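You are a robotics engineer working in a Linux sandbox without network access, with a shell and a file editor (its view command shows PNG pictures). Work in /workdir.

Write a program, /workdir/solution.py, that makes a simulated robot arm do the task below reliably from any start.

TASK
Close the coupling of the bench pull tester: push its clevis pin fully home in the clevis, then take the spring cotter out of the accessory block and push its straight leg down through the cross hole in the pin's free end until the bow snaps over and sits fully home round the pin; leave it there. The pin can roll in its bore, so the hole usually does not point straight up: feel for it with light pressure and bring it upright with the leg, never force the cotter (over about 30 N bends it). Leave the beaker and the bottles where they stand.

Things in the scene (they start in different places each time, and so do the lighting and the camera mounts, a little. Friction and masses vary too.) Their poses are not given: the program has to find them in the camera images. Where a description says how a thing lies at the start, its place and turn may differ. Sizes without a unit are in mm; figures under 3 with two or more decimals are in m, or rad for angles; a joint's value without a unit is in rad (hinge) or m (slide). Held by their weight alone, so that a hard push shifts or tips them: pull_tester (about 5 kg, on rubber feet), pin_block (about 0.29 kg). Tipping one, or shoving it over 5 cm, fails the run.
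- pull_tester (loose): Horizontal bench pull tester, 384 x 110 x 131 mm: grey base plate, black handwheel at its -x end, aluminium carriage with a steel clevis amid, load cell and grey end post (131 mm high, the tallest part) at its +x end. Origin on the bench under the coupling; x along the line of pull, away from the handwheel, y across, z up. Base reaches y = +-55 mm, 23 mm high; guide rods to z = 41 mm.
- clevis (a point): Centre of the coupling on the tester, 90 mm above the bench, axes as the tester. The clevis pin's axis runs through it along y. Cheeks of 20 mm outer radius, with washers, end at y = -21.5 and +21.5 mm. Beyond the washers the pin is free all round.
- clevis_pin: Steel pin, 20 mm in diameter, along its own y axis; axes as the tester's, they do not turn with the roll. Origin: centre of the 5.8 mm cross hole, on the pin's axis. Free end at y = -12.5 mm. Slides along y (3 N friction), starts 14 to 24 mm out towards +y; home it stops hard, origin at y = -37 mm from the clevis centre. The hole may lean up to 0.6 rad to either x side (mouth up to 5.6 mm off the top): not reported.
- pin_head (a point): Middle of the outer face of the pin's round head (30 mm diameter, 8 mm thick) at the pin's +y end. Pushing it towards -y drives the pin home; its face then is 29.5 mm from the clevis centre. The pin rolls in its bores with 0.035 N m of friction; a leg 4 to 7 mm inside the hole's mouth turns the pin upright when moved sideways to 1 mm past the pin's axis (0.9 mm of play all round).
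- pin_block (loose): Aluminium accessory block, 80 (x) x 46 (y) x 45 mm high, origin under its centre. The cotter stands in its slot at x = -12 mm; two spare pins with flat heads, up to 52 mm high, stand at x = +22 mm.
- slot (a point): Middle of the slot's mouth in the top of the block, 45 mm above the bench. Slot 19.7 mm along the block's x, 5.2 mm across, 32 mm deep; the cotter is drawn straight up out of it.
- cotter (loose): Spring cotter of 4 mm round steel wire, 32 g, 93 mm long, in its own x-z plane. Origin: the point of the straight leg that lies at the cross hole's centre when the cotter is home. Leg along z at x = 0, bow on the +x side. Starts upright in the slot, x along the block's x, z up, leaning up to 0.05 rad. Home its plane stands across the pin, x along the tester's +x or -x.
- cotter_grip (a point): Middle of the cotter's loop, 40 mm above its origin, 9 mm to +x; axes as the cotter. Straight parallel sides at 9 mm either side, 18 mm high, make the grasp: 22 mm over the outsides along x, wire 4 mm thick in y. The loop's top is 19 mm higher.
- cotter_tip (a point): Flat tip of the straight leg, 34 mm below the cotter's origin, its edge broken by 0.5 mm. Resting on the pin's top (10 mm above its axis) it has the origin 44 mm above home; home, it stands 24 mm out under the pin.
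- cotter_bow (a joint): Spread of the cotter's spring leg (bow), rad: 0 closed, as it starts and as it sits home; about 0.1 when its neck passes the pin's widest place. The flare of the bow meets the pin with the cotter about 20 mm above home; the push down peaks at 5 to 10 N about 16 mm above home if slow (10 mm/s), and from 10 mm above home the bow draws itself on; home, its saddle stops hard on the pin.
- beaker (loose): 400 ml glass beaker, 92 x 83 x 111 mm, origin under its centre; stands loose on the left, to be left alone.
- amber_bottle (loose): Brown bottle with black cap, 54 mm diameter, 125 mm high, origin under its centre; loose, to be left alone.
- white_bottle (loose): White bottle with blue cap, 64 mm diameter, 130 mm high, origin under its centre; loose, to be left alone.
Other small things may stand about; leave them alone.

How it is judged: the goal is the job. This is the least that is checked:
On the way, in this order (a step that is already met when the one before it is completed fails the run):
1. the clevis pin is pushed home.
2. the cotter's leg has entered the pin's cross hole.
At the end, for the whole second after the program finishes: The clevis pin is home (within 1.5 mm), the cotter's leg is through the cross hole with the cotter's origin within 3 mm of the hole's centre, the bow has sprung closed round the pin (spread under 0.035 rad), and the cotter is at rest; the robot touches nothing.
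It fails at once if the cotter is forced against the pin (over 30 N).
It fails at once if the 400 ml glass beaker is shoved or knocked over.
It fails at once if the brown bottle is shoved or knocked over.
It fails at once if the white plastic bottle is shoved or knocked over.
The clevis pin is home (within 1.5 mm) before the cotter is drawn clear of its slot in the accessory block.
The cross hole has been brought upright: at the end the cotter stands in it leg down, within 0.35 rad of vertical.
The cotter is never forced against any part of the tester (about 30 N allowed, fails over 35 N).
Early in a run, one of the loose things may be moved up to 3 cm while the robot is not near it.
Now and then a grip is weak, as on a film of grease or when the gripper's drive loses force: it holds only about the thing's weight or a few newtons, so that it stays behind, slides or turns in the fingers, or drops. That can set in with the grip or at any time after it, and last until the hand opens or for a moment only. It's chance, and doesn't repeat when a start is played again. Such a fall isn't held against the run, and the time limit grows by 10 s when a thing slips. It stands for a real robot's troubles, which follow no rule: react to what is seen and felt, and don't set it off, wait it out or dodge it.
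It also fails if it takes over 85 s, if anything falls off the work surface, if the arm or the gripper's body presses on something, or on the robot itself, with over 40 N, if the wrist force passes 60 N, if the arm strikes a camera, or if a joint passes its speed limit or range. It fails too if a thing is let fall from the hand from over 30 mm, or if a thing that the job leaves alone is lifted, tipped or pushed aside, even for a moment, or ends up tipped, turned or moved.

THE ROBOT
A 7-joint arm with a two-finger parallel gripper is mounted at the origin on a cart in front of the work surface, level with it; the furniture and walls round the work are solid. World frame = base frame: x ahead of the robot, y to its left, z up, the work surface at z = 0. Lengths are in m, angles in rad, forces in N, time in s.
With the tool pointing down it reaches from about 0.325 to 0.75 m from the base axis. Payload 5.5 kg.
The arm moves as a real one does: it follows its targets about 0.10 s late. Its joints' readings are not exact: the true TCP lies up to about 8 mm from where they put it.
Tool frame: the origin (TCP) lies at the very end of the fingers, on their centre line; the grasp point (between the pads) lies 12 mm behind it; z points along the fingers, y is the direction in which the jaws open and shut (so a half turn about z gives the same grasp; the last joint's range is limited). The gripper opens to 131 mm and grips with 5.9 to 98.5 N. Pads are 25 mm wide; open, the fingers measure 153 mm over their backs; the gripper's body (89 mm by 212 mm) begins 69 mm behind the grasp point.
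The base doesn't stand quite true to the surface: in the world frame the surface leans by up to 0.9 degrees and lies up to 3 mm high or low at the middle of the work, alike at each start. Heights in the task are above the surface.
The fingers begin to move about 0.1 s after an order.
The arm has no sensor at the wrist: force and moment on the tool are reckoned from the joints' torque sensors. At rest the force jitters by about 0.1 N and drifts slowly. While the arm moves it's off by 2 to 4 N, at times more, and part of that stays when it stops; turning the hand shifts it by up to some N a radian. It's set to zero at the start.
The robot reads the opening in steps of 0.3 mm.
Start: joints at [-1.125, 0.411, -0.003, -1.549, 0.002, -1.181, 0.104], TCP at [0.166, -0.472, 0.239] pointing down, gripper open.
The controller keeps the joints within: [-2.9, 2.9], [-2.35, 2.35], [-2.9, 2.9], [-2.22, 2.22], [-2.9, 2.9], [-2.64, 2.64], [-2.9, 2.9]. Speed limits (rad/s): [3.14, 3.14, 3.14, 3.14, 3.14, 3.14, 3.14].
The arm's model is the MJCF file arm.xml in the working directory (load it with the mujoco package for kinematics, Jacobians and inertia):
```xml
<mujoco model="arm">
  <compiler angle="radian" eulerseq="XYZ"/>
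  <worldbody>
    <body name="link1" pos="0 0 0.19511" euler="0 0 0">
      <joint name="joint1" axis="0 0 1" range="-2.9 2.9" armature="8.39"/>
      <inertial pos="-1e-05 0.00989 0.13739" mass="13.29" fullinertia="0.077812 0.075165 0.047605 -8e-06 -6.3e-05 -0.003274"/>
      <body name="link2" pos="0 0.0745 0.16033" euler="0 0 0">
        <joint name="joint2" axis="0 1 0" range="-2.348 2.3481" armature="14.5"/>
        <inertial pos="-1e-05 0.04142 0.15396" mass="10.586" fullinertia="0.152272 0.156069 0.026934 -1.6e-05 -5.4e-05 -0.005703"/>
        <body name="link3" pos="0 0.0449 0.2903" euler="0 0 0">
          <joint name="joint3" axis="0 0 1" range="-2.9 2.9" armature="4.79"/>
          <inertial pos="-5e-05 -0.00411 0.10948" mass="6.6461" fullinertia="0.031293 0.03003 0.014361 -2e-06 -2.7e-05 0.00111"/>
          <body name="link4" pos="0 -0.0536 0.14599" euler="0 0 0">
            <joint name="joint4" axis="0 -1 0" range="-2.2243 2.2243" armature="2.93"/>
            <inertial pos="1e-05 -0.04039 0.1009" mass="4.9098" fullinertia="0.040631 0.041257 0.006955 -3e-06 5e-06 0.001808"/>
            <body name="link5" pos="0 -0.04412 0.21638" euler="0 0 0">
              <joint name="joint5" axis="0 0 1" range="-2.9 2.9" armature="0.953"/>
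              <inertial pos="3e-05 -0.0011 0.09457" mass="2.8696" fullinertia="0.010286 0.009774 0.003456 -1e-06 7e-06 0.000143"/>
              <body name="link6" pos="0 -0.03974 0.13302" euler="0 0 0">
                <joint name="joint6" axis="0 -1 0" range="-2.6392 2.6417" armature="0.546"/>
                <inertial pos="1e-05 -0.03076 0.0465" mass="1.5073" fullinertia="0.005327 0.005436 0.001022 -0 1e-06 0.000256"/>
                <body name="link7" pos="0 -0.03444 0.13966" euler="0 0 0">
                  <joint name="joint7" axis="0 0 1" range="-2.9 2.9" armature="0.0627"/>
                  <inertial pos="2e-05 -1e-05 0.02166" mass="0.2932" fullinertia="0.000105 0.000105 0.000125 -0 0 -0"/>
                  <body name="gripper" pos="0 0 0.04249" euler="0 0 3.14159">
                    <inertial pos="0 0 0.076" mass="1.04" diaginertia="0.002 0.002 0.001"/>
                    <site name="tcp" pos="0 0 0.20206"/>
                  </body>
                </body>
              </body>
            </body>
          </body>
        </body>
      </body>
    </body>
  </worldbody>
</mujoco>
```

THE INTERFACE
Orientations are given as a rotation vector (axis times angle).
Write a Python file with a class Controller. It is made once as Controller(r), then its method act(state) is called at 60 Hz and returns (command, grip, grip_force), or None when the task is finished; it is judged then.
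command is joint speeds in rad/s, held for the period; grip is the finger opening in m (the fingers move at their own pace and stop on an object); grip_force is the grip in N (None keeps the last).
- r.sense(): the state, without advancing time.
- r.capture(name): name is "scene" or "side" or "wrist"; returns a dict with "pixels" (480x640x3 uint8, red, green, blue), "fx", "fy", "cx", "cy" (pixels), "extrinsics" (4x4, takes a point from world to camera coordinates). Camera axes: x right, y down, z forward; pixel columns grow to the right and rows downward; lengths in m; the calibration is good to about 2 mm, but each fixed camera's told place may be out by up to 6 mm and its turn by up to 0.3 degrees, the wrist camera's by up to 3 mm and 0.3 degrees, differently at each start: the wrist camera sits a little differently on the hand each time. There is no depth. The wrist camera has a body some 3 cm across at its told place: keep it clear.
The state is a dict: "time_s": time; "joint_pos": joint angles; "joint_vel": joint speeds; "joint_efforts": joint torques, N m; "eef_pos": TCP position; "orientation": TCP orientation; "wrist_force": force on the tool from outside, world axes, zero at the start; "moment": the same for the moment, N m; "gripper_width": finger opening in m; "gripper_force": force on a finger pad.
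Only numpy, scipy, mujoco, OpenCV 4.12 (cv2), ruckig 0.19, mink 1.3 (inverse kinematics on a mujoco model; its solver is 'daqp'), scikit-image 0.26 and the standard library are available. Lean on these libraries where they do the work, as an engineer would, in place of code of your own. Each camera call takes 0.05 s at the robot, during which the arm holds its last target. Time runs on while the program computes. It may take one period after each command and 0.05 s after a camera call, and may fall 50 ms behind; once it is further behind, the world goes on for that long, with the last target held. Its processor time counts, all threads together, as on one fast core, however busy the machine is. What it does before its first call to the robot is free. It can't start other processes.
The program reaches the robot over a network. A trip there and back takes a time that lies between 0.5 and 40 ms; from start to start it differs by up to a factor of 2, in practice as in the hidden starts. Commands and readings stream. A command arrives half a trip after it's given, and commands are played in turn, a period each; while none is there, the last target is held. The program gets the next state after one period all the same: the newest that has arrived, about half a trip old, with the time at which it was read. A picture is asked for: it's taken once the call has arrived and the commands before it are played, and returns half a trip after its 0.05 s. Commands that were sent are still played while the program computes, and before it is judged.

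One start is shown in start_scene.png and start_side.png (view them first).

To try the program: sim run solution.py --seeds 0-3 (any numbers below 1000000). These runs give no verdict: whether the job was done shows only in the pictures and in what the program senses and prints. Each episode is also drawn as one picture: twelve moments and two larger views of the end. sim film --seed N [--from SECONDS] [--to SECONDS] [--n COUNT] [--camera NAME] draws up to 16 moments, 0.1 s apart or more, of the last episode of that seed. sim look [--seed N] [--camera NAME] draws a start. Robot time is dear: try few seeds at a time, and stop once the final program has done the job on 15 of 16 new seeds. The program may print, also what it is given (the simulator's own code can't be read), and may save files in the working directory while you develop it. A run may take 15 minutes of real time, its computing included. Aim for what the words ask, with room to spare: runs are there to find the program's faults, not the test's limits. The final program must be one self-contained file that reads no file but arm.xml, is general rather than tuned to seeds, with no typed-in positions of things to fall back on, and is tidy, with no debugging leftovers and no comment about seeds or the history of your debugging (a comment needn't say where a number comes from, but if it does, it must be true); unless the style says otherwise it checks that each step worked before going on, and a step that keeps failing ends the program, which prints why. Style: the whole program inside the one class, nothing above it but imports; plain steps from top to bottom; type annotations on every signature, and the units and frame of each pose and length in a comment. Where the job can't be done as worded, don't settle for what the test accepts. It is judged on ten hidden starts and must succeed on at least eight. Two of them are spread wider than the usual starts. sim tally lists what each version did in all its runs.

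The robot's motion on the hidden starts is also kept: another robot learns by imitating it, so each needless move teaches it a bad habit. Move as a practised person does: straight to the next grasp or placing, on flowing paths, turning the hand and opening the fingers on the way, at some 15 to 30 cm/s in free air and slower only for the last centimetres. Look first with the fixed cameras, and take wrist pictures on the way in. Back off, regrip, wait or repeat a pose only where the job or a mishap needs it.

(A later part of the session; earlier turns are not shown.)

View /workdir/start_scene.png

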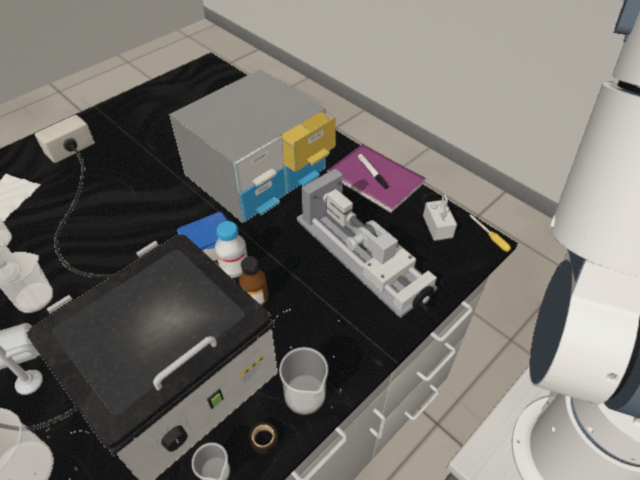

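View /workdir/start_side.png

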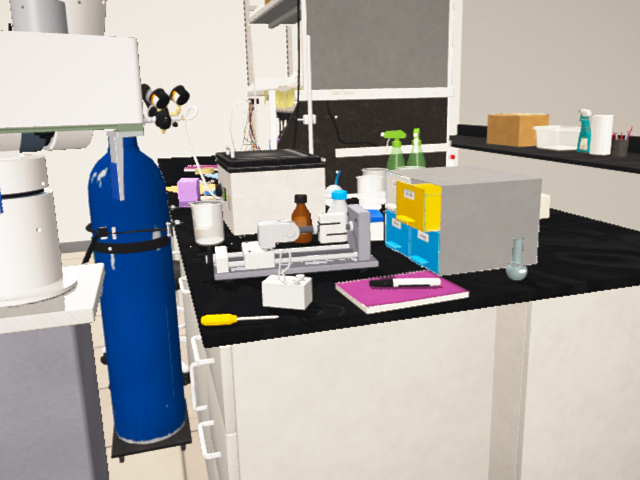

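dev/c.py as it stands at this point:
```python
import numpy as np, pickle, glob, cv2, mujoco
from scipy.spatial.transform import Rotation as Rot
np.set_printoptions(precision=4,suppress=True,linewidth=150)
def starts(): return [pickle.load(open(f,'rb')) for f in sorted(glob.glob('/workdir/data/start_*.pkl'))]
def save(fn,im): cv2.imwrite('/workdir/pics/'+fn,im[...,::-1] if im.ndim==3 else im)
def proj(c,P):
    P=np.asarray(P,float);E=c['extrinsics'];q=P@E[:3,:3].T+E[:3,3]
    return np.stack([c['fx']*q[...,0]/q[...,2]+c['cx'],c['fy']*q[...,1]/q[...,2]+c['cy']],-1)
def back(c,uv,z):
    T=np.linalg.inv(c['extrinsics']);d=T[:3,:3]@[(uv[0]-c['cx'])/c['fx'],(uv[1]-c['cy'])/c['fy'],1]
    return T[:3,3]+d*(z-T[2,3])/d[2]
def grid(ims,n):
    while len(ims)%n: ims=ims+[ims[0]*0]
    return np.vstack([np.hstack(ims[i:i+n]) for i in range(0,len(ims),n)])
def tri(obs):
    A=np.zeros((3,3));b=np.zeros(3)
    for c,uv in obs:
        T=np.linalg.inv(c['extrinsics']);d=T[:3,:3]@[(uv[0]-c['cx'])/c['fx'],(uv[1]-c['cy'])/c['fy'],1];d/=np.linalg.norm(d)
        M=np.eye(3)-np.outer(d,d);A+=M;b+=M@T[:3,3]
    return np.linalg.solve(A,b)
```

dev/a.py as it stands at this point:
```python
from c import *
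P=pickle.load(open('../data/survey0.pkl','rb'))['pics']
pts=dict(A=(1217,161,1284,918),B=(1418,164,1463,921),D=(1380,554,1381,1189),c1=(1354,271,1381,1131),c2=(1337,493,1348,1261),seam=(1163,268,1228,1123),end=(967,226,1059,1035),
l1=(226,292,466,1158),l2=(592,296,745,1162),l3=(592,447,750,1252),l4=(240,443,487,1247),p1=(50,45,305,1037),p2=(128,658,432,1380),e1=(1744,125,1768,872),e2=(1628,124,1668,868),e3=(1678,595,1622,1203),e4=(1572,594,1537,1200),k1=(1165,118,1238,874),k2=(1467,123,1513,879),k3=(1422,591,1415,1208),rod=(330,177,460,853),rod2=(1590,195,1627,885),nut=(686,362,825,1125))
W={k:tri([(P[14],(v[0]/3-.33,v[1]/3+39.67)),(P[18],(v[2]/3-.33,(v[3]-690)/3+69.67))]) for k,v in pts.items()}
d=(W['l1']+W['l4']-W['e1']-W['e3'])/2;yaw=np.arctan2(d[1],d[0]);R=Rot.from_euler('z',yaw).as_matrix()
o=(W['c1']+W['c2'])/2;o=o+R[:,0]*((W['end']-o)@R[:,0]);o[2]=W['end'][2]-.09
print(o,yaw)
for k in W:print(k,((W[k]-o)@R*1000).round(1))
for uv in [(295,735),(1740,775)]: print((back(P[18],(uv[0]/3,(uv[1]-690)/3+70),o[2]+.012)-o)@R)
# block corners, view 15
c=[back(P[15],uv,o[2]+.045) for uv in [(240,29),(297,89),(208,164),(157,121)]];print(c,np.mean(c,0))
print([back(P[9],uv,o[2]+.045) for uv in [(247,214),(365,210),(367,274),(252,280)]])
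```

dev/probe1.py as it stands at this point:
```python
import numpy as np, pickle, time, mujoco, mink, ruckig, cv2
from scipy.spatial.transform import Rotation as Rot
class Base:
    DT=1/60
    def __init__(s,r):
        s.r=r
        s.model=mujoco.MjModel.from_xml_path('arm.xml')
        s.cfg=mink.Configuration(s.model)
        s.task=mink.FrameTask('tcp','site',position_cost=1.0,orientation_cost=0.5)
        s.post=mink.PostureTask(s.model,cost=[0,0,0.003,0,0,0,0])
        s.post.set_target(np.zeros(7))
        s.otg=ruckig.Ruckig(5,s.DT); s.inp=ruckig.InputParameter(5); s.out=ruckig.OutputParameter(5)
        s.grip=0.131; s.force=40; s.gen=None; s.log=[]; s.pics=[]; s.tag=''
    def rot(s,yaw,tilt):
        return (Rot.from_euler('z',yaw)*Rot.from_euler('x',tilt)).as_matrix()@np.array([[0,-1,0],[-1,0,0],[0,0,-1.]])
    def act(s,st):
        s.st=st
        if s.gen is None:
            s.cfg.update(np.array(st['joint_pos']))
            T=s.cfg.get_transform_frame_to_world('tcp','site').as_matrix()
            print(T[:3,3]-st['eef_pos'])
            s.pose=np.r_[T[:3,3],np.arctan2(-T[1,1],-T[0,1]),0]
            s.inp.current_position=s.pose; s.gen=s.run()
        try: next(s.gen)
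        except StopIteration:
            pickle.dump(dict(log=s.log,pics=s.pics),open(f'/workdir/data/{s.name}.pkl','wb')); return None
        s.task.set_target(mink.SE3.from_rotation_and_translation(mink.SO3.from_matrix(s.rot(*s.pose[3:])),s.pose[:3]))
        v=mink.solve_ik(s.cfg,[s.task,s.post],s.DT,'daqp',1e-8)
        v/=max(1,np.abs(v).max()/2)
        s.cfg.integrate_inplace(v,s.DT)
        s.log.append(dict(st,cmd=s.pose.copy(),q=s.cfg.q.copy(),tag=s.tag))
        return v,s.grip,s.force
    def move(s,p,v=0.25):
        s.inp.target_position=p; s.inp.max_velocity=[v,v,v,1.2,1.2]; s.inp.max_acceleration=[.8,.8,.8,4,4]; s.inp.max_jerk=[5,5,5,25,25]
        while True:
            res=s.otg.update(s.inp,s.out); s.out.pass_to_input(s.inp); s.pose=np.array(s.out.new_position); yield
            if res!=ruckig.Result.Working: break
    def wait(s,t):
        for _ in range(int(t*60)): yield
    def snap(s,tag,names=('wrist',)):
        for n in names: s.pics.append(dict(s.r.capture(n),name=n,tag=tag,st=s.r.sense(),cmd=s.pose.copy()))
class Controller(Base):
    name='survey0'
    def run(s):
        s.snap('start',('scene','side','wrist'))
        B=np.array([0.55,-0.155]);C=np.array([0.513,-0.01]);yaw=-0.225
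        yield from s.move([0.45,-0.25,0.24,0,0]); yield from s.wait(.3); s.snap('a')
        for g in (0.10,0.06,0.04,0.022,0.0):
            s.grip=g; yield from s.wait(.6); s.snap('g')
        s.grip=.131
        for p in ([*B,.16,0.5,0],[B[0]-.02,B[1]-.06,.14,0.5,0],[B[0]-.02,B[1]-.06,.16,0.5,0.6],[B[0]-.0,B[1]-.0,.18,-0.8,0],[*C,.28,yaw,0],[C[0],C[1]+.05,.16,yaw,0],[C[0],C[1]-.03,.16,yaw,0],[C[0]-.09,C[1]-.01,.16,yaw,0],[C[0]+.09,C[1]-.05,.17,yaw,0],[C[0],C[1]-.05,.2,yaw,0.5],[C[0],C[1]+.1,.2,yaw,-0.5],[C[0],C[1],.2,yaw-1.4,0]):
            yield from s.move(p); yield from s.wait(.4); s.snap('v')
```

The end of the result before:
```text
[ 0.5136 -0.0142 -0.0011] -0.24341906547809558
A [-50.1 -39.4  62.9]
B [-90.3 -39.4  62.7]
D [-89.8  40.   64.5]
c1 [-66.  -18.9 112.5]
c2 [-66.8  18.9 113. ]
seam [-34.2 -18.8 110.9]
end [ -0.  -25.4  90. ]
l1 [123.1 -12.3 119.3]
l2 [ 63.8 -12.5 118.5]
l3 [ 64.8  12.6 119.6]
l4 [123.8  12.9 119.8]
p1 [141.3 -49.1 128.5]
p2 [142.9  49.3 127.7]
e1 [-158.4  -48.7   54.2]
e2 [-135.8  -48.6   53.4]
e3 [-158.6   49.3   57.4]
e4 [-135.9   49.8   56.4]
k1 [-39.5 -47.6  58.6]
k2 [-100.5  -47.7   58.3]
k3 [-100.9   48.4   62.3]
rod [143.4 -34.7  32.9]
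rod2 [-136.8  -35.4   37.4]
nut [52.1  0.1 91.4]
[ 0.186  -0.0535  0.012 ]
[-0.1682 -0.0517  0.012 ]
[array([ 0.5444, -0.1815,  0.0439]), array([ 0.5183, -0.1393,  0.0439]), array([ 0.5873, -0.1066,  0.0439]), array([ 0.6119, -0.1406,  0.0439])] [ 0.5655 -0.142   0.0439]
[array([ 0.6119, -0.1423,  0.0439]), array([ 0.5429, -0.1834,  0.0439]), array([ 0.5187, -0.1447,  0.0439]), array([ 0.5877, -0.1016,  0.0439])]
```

```bash
cd /workdir/dev; python - <<'E'
s=open('base.txt').read()
s=s.replace("Ruckig(5,","Ruckig(6,").replace("Parameter(5)","Parameter(6)")
s=s.replace("""def rot(s,yaw,tilt):
        return (Rot.from_euler('z',yaw)*Rot.from_euler('x',tilt)).as_matrix()@np.array([[0,-1,0],[-1,0,0],[0,0,-1.]])""","""DOWN=np.array([[0,-1,0],[-1,0,0],[0,0,-1.]])
    def rot(s,*e):
        return Rot.from_euler('ZXY',e).as_matrix()@s.DOWN""")
s=s.replace("np.r_[T[:3,3],np.arctan2(-T[1,1],-T[0,1]),0]","np.r_[T[:3,3],Rot.from_matrix(T[:3,:3]@s.DOWN.T).as_euler('ZXY')]")
s=s.replace("1.2,1.2]","1.2,1.2,1.2]").replace("4,4]","4,4,4]").replace("25,25]","25,25,25]").replace("s.inp.target_position=p;","s.inp.target_position=np.r_[p,np.zeros(6-len(p))];")
s=s.replace("            print(T[:3,3]-st['eef_pos'])\n","")
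s+='''    def goto(s,p,v=.25):
        p=np.array(p,float)
        yield from s.move(np.r_[p[:3]-s.off,p[3:]],v); yield from s.wait(.4)
        s.off=s.st['eef_pos']-s.pose[:3]
    off=np.array([.0045,-.001,.006])
    def touch(s,d,dist,v,F):
        d=np.array(d,float);n=0;f0=None;H=[]
        while n*v*s.DT<dist:
            s.pose=s.pose+np.r_[d*v*s.DT,0,0,0];n+=1;yield
            H.append(-s.st['wrist_force']@d)
            if n==20:f0=np.mean(H[-6:])
            if f0 is not None and np.mean(H[-2:])-f0>F:break
        s.inp.current_position=s.pose
'''
open('base.txt','w').write(s)
E
cat base.txt - > probe2.py <<'E'
class Controller(Base):
    name='survey1'
    def run(s):
        s.tag='hold';yield from s.wait(1);s.tag=''
        O=np.array([0.5136,-0.0142,-0.0011]);yaw=-0.2434;R=Rot.from_euler('z',yaw).as_matrix()
        T=lambda x,y,z:[*(O+R@[x,y,z]),yaw]
        s.grip=0
        yield from s.goto(T(0,.075,.17));s.snap('t')
        yield from s.goto(T(0,.075,.083));s.snap('t')
        s.tag='push';yield from s.touch(-R[:,1],.045,.02,10);yield from s.wait(.3);s.tag='';s.snap('home')
        yield from s.goto(T(0,.055,.083));s.snap('t')
        yield from s.goto(T(0,.055,.13));s.snap('t')
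        yield from s.goto(T(0,-.0,.15));s.snap('t')
        B=np.array([.5654,-.143,-.001]);by=.545;RB=Rot.from_euler('z',by).as_matrix()
        K=lambda x,y,z:[*(B+RB@[x,y,z]),by]
        s.grip=.045
        yield from s.goto(K(-.012,0,.15));s.snap('b',('wrist','side','scene'))
        yield from s.goto(K(-.012,0,.115));s.snap('b')
        yield from s.goto(K(-.011,0,.076),.1);s.snap('b')
        s.grip=0;s.force=50;s.tag='grip';yield from s.wait(.8);s.snap('g')
        s.tag='lift';yield from s.goto(K(-.011,0,.2),.1);s.snap('l',('wrist','side','scene'));s.tag=''
        yield from s.goto(T(.009,-.037,.19));s.snap('h',('wrist','side','scene'))
        yield from s.goto(T(.009,-.037,.167),.05);s.snap('h')
        s.tag='down';yield from s.touch([0,0,-1],.02,.005,4);yield from s.wait(.5);s.snap('touch')
E
cd ..; sim run dev/probe2.py --seeds 0; cd dev; python -c "
from c import *
d=pickle.load(open('../data/survey1.pkl','rb'))
P=[p for p in d['pics'] if p['name']=='wrist']
save('a.png',grid([p['pixels'][:380] for p in P],3))
L=d['log']
for l in L[:70:10]: print('%.3f'%l['time_s'],(l['joint_pos']-l['q'])*1000)
for l in [l for l in L if l['tag'] in('push','grip','down')][::4]: print(l['tag'],'%.3f'%l['time_s'],(l['eef_pos']*1000).round(2),((l['eef_pos']-l['cmd'][:3])*1000).round(2),l['wrist_force'].round(1),l['gripper_width'],round(l['gripper_force'],1))
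"
```

View /workdir/pics/a.png

```text
seed 0: ran (22.4 s)
  peaks (forces smoothed over 0.04 s; joint_speed as a share of its limit): {'wrist_N': 18.87, 'joint_speed': 0.49}
seed 0 drawn, picture: /workdir/pics/film_18_0.png
1 run
0.000 [ 1.4228  0.644  -2.0314  0.7436  0.8866 -0.1028 -0.7808]
0.167 [ 1.4084  0.549  -2.1094  0.8183  0.8438 -0.075  -0.7965]
0.333 [ 1.4025 -2.3173 -2.1849  3.0766  0.8088 -0.074  -0.7928]
0.500 [ 0.8265 -5.4763 -2.2525  5.3933 -0.4031 -0.0947 -0.611 ]
0.667 [ 0.1602 -6.3602 -2.219   6.1922 -0.8217 -0.0979 -0.3391]
0.833 [-0.0096 -6.6647 -2.2045  6.5814 -1.0628 -0.1083  0.0323]
1.000 [-0.061  -6.7583 -1.4688  6.7934 -1.1764 -0.1352 -0.0063]
push 5.300 [532.4   59.83  80.56] [6.21 1.21 5.21] [ 2.  -2.1  0.3] 0.000576 0.0
push 5.433 [532.28  59.81  80.47] [6.42 2.48 5.13] [ 2.  -2.2  0.3] 0.000576 0.0
push 5.500 [531.96  59.75  80.24] [6.42 3.72 4.9 ] [ 2.4 -1.8 -0.3] 0.000576 0.0
push 5.567 [531.69  59.63  79.85] [6.47 4.89 4.5 ] [3.1 1.4 1. ] 0.000576 1.5
push 5.633 [531.39  58.37  79.57] [6.5  4.92 4.23] [2.7 2.2 1. ] 0.000576 1.6
push 5.700 [530.82  56.35  79.23] [6.24 4.19 3.89] [ 4.   0.3 -0.3] 0.000576 1.5
push 5.767 [530.48  54.66  79.47] [6.22 3.8  4.13] [ 3.2  2.2 -0.6] 0.000576 1.5
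push 5.833 [530.11  53.06  79.69] [6.17 3.5  4.35] [ 3.5  3.  -2.6] 0.000576 1.5
push 5.900 [529.78  51.51  80.  ] [6.17 3.24 4.66] [ 3.2  0.9 -1.7] 0.000576 1.5
push 5.967 [529.54  50.13  80.24] [6.25 3.15 4.89] [ 3.3  0.9 -1.5] 0.000576 1.5
push 6.033 [529.32  48.75  80.43] [6.35 3.07 5.09] [ 2.9  2.9 -2.2] 0.000576 1.5
push 6.100 [529.07  47.42  80.53] [6.42 3.04 5.19] [ 2.6  3.6 -3.2] 0.000576 1.5
push 6.167 [528.81  46.09  80.62] [6.48 3.   5.28] [ 3.5  2.7 -2.1] 0.000576 1.5
push 6.233 [528.55  44.77  80.67] [6.54 2.97 5.32] [ 3.3  0.8 -2.4] 0.000576 1.5
push 6.300 [528.24  43.3   80.72] [6.55 2.79 5.38] [ 2.7  2.9 -2. ] 0.000576 1.6
push 6.367 [527.93  41.52  80.82] [6.57 2.31 5.48] [ 3.7  2.2 -1.3] 0.000576 1.5
push 6.433 [527.62  40.07  80.86] [6.58 2.16 5.52] [ 2.8  1.8 -1.1] 0.000576 1.5
push 6.500 [527.32  38.81  80.86] [6.6  2.19 5.52] [ 1.9  1.6 -0.8] 0.000576 1.5
push 6.567 [527.14  37.8   80.84] [6.74 2.47 5.5 ] [ 2.2  5.  -1.4] 0.000576 3.3
push 6.633 [527.2   37.7   80.87] [7.12 3.66 5.53] [ 2.3  9.  -0.8] 0.000576 4.8
push 6.700 [527.33  37.51  80.94] [7.41 4.12 5.59] [ 3.  14.9 -1. ] 0.000576 7.3
push 6.767 [527.4   37.38  80.99] [7.48 4.   5.65] [ 2.5 18.1 -1.5] 0.000576 9.1
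push 6.833 [527.41  37.34  81.03] [7.49 3.95 5.69] [ 2.2 18.9 -1.8] 0.000576 9.3
push 6.900 [527.42  37.34  81.04] [7.5  3.96 5.7 ] [ 2.1 19.1 -1.4] 0.000576 9.3
push 6.967 [527.41  37.34  81.03] [7.49 3.96 5.69] [ 2.  19.  -1.5] 0.000576 9.3
grip 14.075 [ 556.18 -149.59   75.19] [ 5.3  -2.45  5.58] [-2.9  1.1 -0.5] 0.044928 0.0
grip 14.142 [ 556.2  -149.67   75.24] [ 5.32 -2.52  5.63] [-2.9  1.3 -0.3] 0.04464 0.0
grip 14.208 [ 556.27 -149.57   75.24] [ 5.39 -2.42  5.63] [-2.7  1.1  0. ] 0.035424000000000004 0.0
grip 14.275 [ 556.18 -149.63   75.21] [ 5.31 -2.48  5.6 ] [-3.   0.9  0. ] 0.021312 7.6
grip 14.342 [ 556.21 -149.6    75.22] [ 5.33 -2.46  5.61] [-3.   0.7 -0.4] 0.020448 50.0
grip 14.408 [ 556.23 -149.6    75.22] [ 5.35 -2.45  5.61] [-2.7  0.7 -0.1] 0.020448 50.0
grip 14.475 [ 556.21 -149.61   75.22] [ 5.34 -2.47  5.61] [-2.6  0.5 -0.2] 0.020448 50.0
grip 14.542 [ 556.22 -149.6    75.22] [ 5.34 -2.45  5.6 ] [-2.9  0.5 -0.2] 0.020448 50.0
grip 14.608 [ 556.22 -149.61   75.22] [ 5.34 -2.46  5.61] [-2.7  0.3 -0.3] 0.020448 50.0
grip 14.675 [ 556.22 -149.59   75.22] [ 5.34 -2.44  5.61] [-2.7  0.5 -0.6] 0.020448 50.0
grip 14.742 [ 556.22 -149.6    75.21] [ 5.34 -2.46  5.6 ] [-2.7  0.5 -0.6] 0.020448 50.0
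grip 14.808 [ 556.22 -149.6    75.22] [ 5.34 -2.45  5.61] [-2.6  0.5 -0.4] 0.020448 50.0
down 19.883 [513.38 -52.44 165.4 ] [ 5.13 -1.19  6.04] [ 3.1 -0.7  0.2] 0.020448 50.0
down 19.950 [513.49 -52.47 165.43] [ 5.24 -1.22  6.4 ] [ 2.6 -0.9  0.4] 0.020448 50.0
down 20.017 [513.88 -52.46 165.42] [ 5.63 -1.21  6.72] [ 3.  -0.3  0.2] 0.020448 50.0
down 20.083 [513.7  -52.45 165.19] [ 5.44 -1.2   6.83] [2.9 0.7 0.1] 0.020448 50.0
down 20.150 [513.6  -52.47 164.72] [ 5.35 -1.22  6.68] [ 3.2 -0.   0.3] 0.020448 50.0
down 20.217 [513.44 -52.44 164.12] [ 5.19 -1.19  6.42] [ 2.5 -1.1 -0.3] 0.020448 50.0
down 20.283 [513.43 -52.47 163.72] [ 5.18 -1.22  6.36] [ 2.4 -1.7 -0.8] 0.020448 50.0
down 20.350 [513.43 -52.45 163.34] [ 5.18 -1.2   6.31] [ 2.5 -2.1 -0.4] 0.020448 50.0
down 20.417 [513.51 -52.5  163.13] [ 5.26 -1.25  6.43] [ 2.9 -2.3  1.6] 0.020448 50.0
down 20.483 [513.58 -52.54 162.96] [ 5.33 -1.29  6.6 ] [ 3.5 -2.1  3.2] 0.020448 50.0
down 20.550 [513.68 -52.58 162.81] [ 5.43 -1.32  6.61] [ 3.3 -2.2  5.2] 0.020448 50.0
down 20.617 [513.74 -52.63 162.63] [ 5.49 -1.38  6.43] [ 3.1 -1.6  7.1] 0.020448 50.0
down 20.683 [513.77 -52.64 162.59] [ 5.52 -1.38  6.39] [ 3.1 -1.7  7.1] 0.020448 50.0
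down 20.750 [513.78 -52.64 162.59] [ 5.53 -1.39  6.39] [ 3.1 -1.5  7.2] 0.020448 50.0
down 20.817 [513.78 -52.63 162.59] [ 5.53 -1.38  6.39] [ 3.  -1.5  7.2] 0.020448 50.0
down 20.883 [513.78 -52.64 162.59] [ 5.53 -1.39  6.39] [ 2.9 -1.5  7.2] 0.020448 50.0
down 20.950 [513.78 -52.64 162.58] [ 5.53 -1.39  6.38] [ 3.  -1.4  7.1] 0.020448 50.0
down 21.017 [513.78 -52.64 162.58] [ 5.53 -1.39  6.38] [ 2.9 -1.4  7.1] 0.020448 50.0
```

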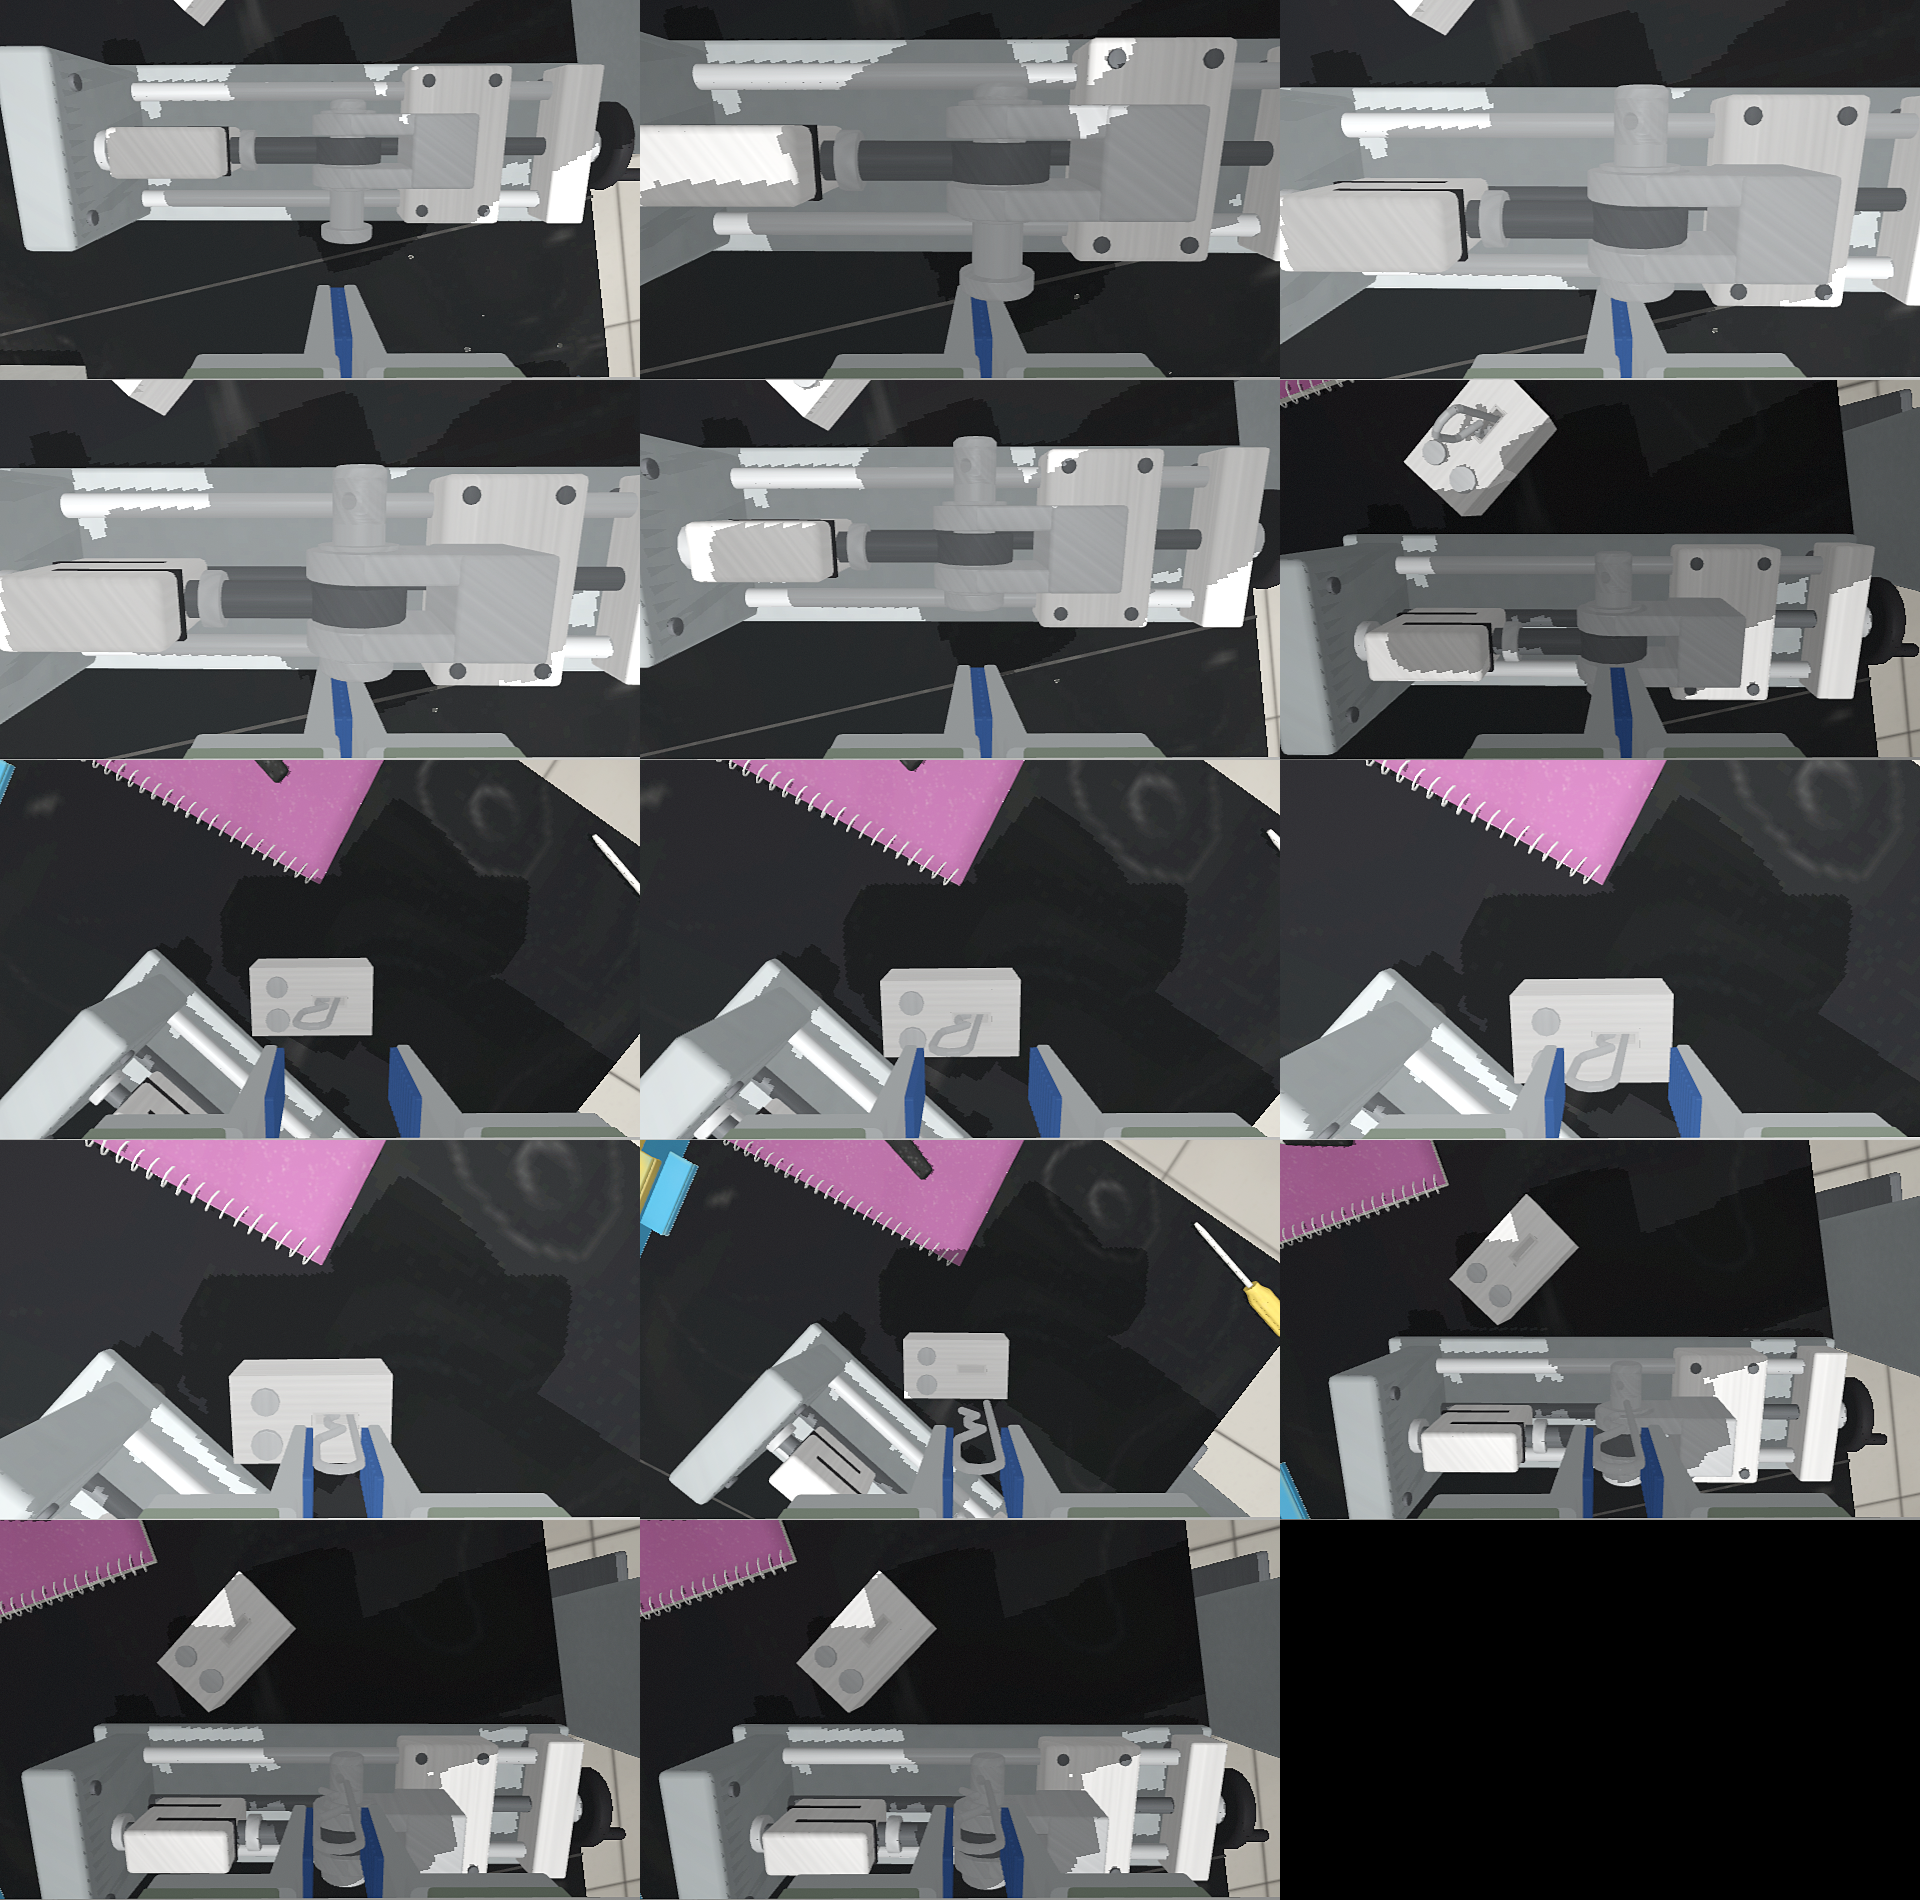

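```bash
cd /workdir/dev; cat > a.py <<'E'
from c import *
A=pickle.load(open('../data/survey1.pkl','rb'))['pics']
P=[p for p in A if p['name']=='wrist']
def z(p,x0,y0,w,h,f,st=True):
    im=p['pixels'][y0:y0+h,x0:x0+w].astype(float)
    if st: lo,hi=np.percentile(im,[3,97]);im=np.clip((im-lo)/(hi-lo)*255,0,255)
    return cv2.resize(im.astype(np.uint8),None,fx=f,fy=f,interpolation=cv2.INTER_CUBIC)
S=[p for p in A if p['name']=='side']
save('a.png',grid([z(P[2],320,90,80,80,8),z(P[4],295,60,80,80,8),z(P[10],285,245,106,106,6.04,0),z(P[8],250,250,106,106,6.04),z(P[12],300,225,80,80,8),z(P[13],300,225,80,80,8)],3))
save('b.png',grid([z(S[0],260,170,128,128,5,0),z(S[1],260,140,128,128,5,0),z(S[2],220,140,128,128,5,0)],3))
E
python a.py
```

View /workdir/pics/a.png

View /workdir/pics/b.png

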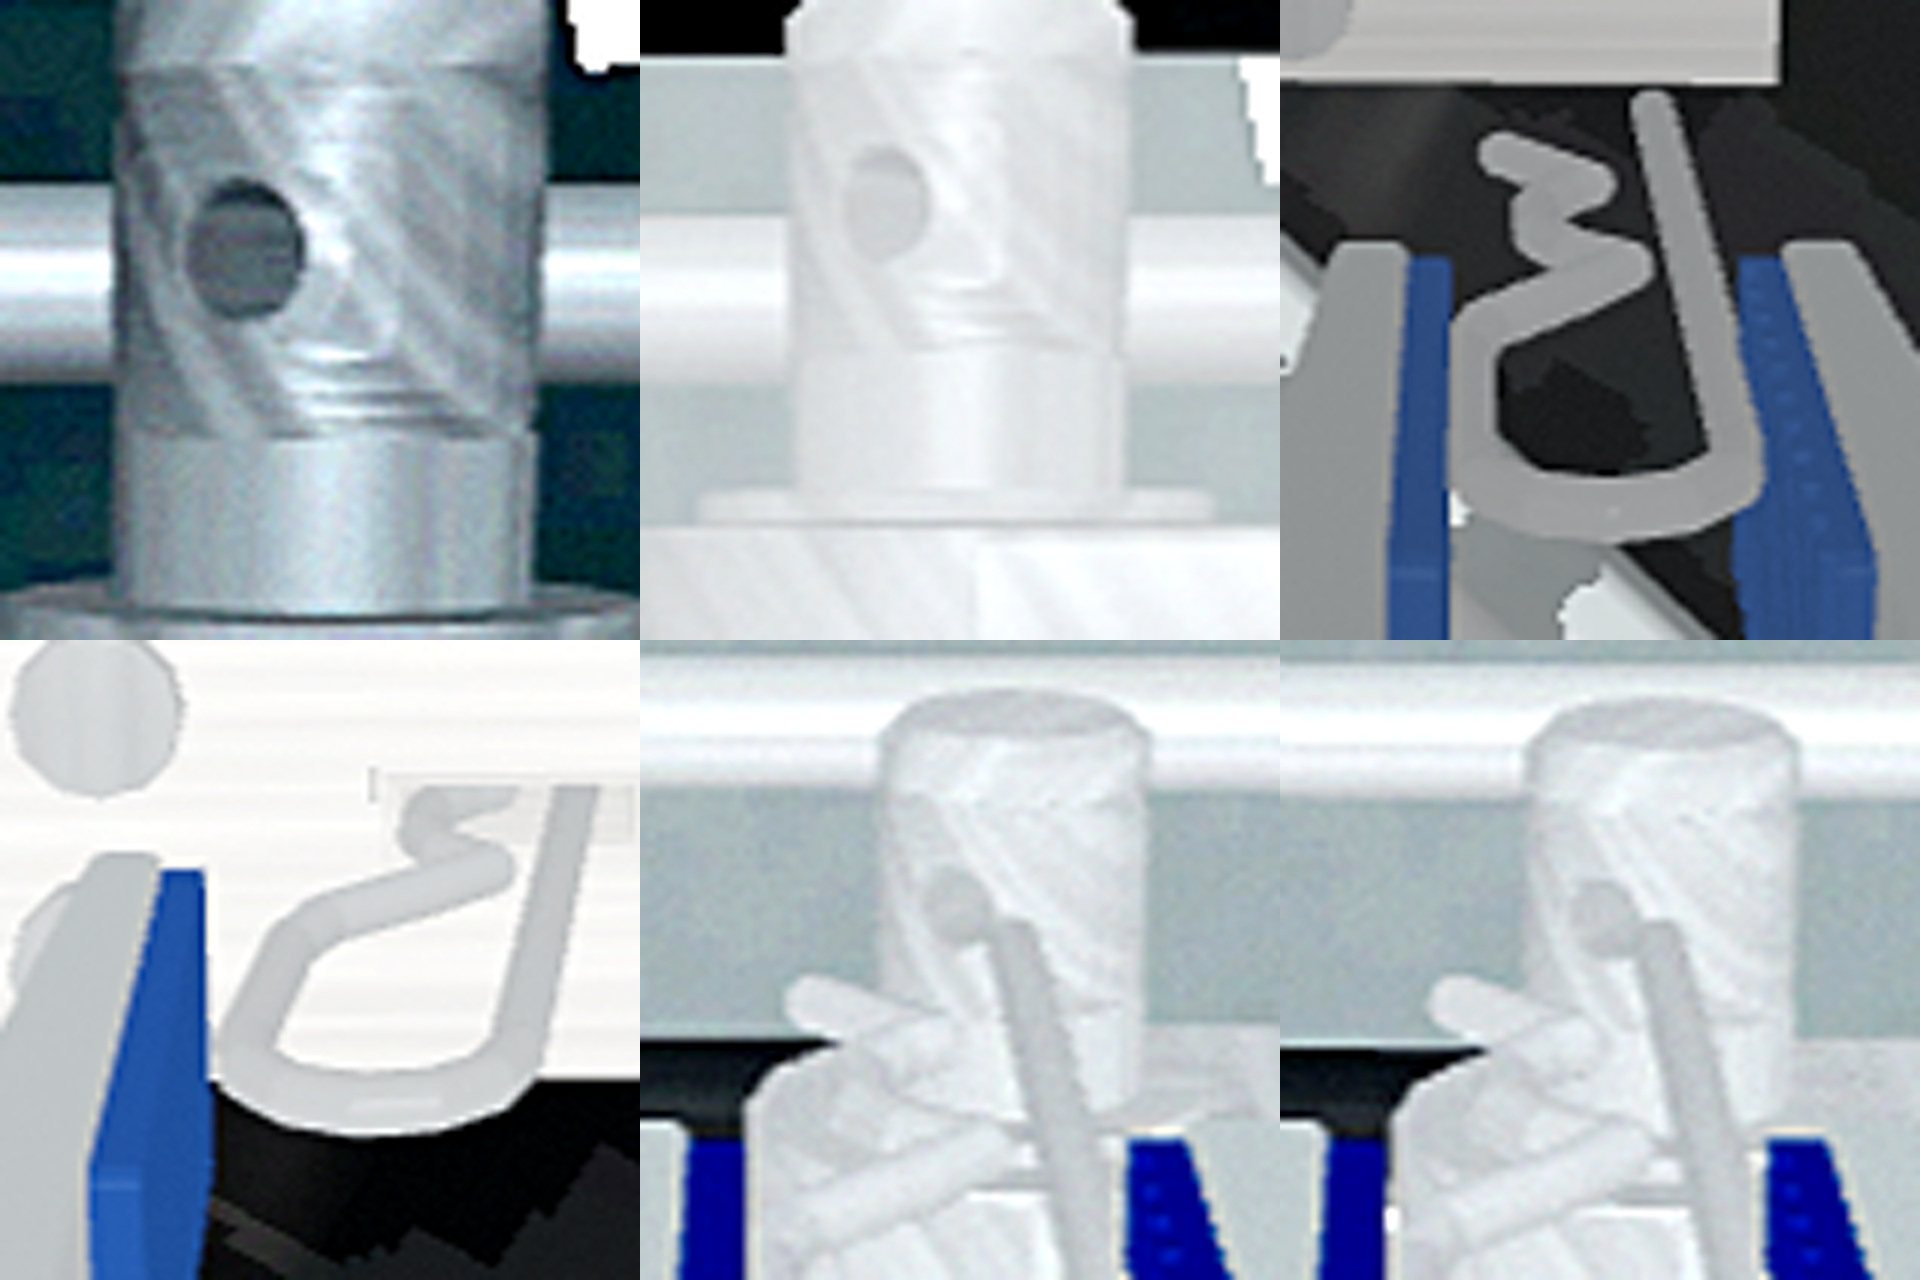

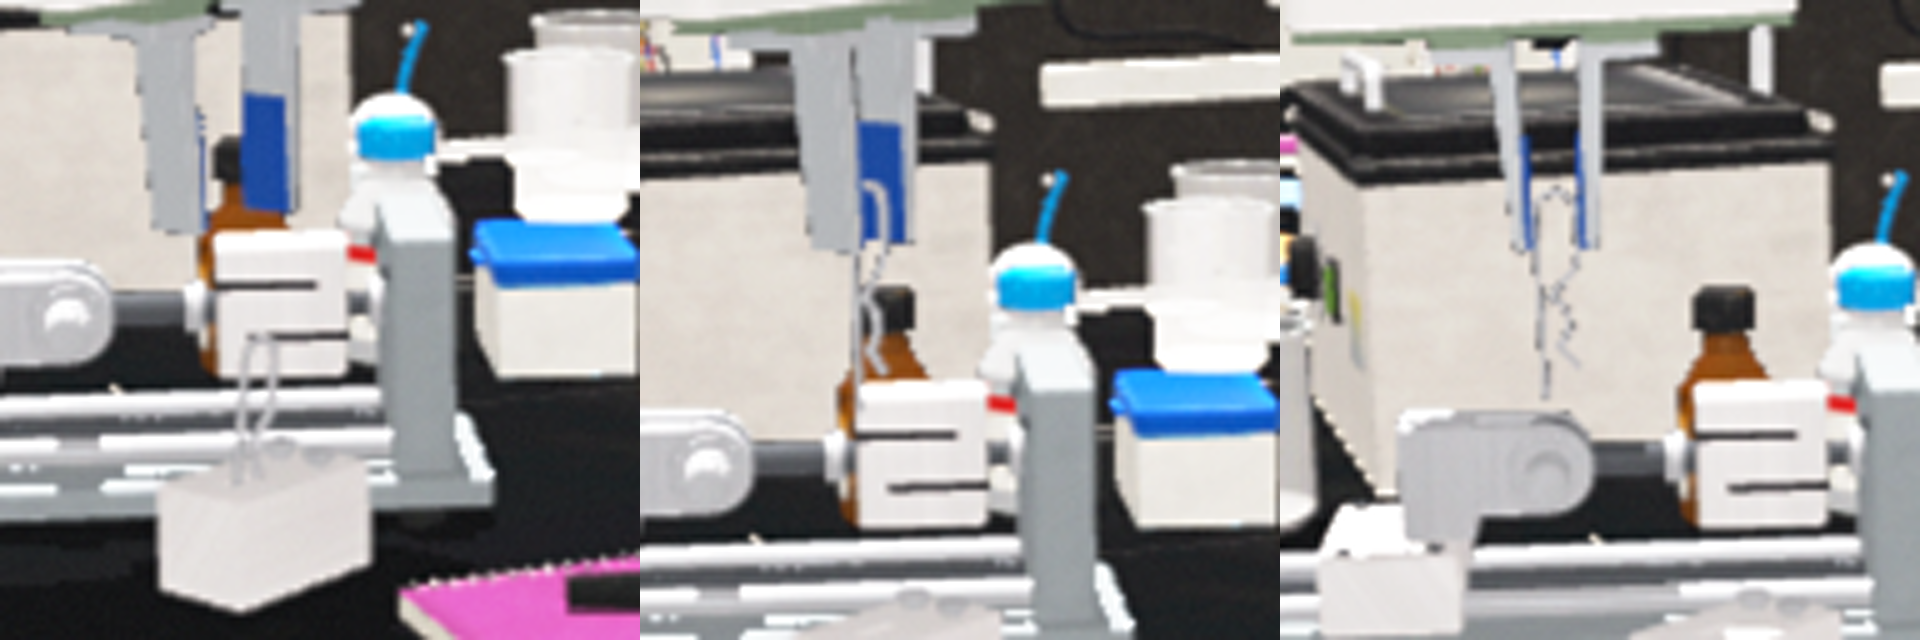

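```bash
cd /workdir/dev; cat > a.py <<'E'
from c import *
A=pickle.load(open('../data/survey1.pkl','rb'))['pics']
P=[p for p in A if p['name']=='wrist']
O=np.array([0.5136,-0.0142,-0.0011]);yaw=-0.2434;R=Rot.from_euler('z',yaw).as_matrix()
for p in P:
    print((p['st']['eef_pos']-O)@R,(np.linalg.inv(p['extrinsics'])[:3,3]-O)@R,p['st']['orientation'],proj(p,O+np.array([[0,-.037,.1],[-.05,-.04,.063]])@R.T).ravel(),p['fx'],p['cy'])
E
python a.py
```

```text
[0.0006 0.076  0.1703] [0.0044 0.0017 0.3526] [-1.9266  2.4656 -0.0123] [334.287   45.8303 417.5652  50.3437] 452.94955471474117 243.55113895950072
[0.0003 0.0764 0.0816] [0.0046 0.0024 0.2638] [-1.9289  2.4656 -0.0109] [339.0081  -0.7607 460.3679  14.9646] 452.94955471474117 243.55113895950072
[0.001  0.0534 0.0821] [ 0.0048 -0.0214  0.264 ] [-1.9276  2.4602 -0.0104] [340.2108  74.2587 457.8608  75.5632] 452.94955471474117 243.55113895950072
[0.0006 0.0535 0.0822] [ 0.0042 -0.0209  0.2642] [-1.9257  2.4636 -0.012 ] [338.4767  73.6062 456.3012  74.9002] 452.94955471474117 243.55113895950072
[-0.0006  0.0541  0.1317] [ 0.0032 -0.0197  0.3139] [-1.9272  2.4672 -0.0149] [332.5729  84.4216 427.2459  84.1365] 452.94955471474117 243.55113895950072
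[0.0001 0.0004 0.15  ] [ 0.0038 -0.0734  0.3324] [-1.928   2.4665 -0.0153] [332.9119 197.4448 416.4459 182.7896] 452.94955471474117 243.55113895950072
[ 0.072  -0.1211  0.1502] [ 0.1259 -0.1678  0.3335] [-2.7349  1.5388 -0.0207] [315.6485 443.8205 370.4575 449.9143] 452.94955471474117 243.55113895950072
[ 0.0733 -0.1217  0.1141] [ 0.1275 -0.1688  0.2972] [-2.7348  1.5396 -0.019 ] [315.2475 493.0147 376.8924 492.0082] 452.94955471474117 243.55113895950072
[ 0.0741 -0.1209  0.0763] [ 0.1281 -0.1677  0.2594] [-2.7347  1.5408 -0.0203] [316.8526 559.9453 387.6415 546.7917] 452.94955471474117 243.55113895950072
[ 0.074  -0.1211  0.0763] [ 0.128  -0.168   0.2595] [-2.7346  1.5415 -0.0202] [316.3183 560.24   387.1854 547.0342] 452.94955471474117 243.55113895950072
[ 0.0722 -0.121   0.2012] [ 0.126  -0.1678  0.3845] [-2.7343  1.5424 -0.022 ] [317.3168 396.2065 364.5622 407.1491] 452.94955471474117 243.55113895950072
[ 0.0097 -0.0352  0.1894] [ 0.0135 -0.1088  0.3718] [-1.9294  2.4667 -0.016 ] [346.9923 244.7156 416.5095 227.199 ] 452.94955471474117 243.55113895950072
[ 0.009  -0.0372  0.1665] [ 0.0129 -0.1106  0.3489] [-1.9289  2.4674 -0.0157] [347.4827 258.1687 422.0447 237.7446] 452.94955471474117 243.55113895950072
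[ 0.0094 -0.0373  0.1637] [ 0.0132 -0.1107  0.3461] [-1.9288  2.4669 -0.0169] [348.5622 259.7181 423.7706 238.9545] 452.94955471474117 243.55113895950072
```

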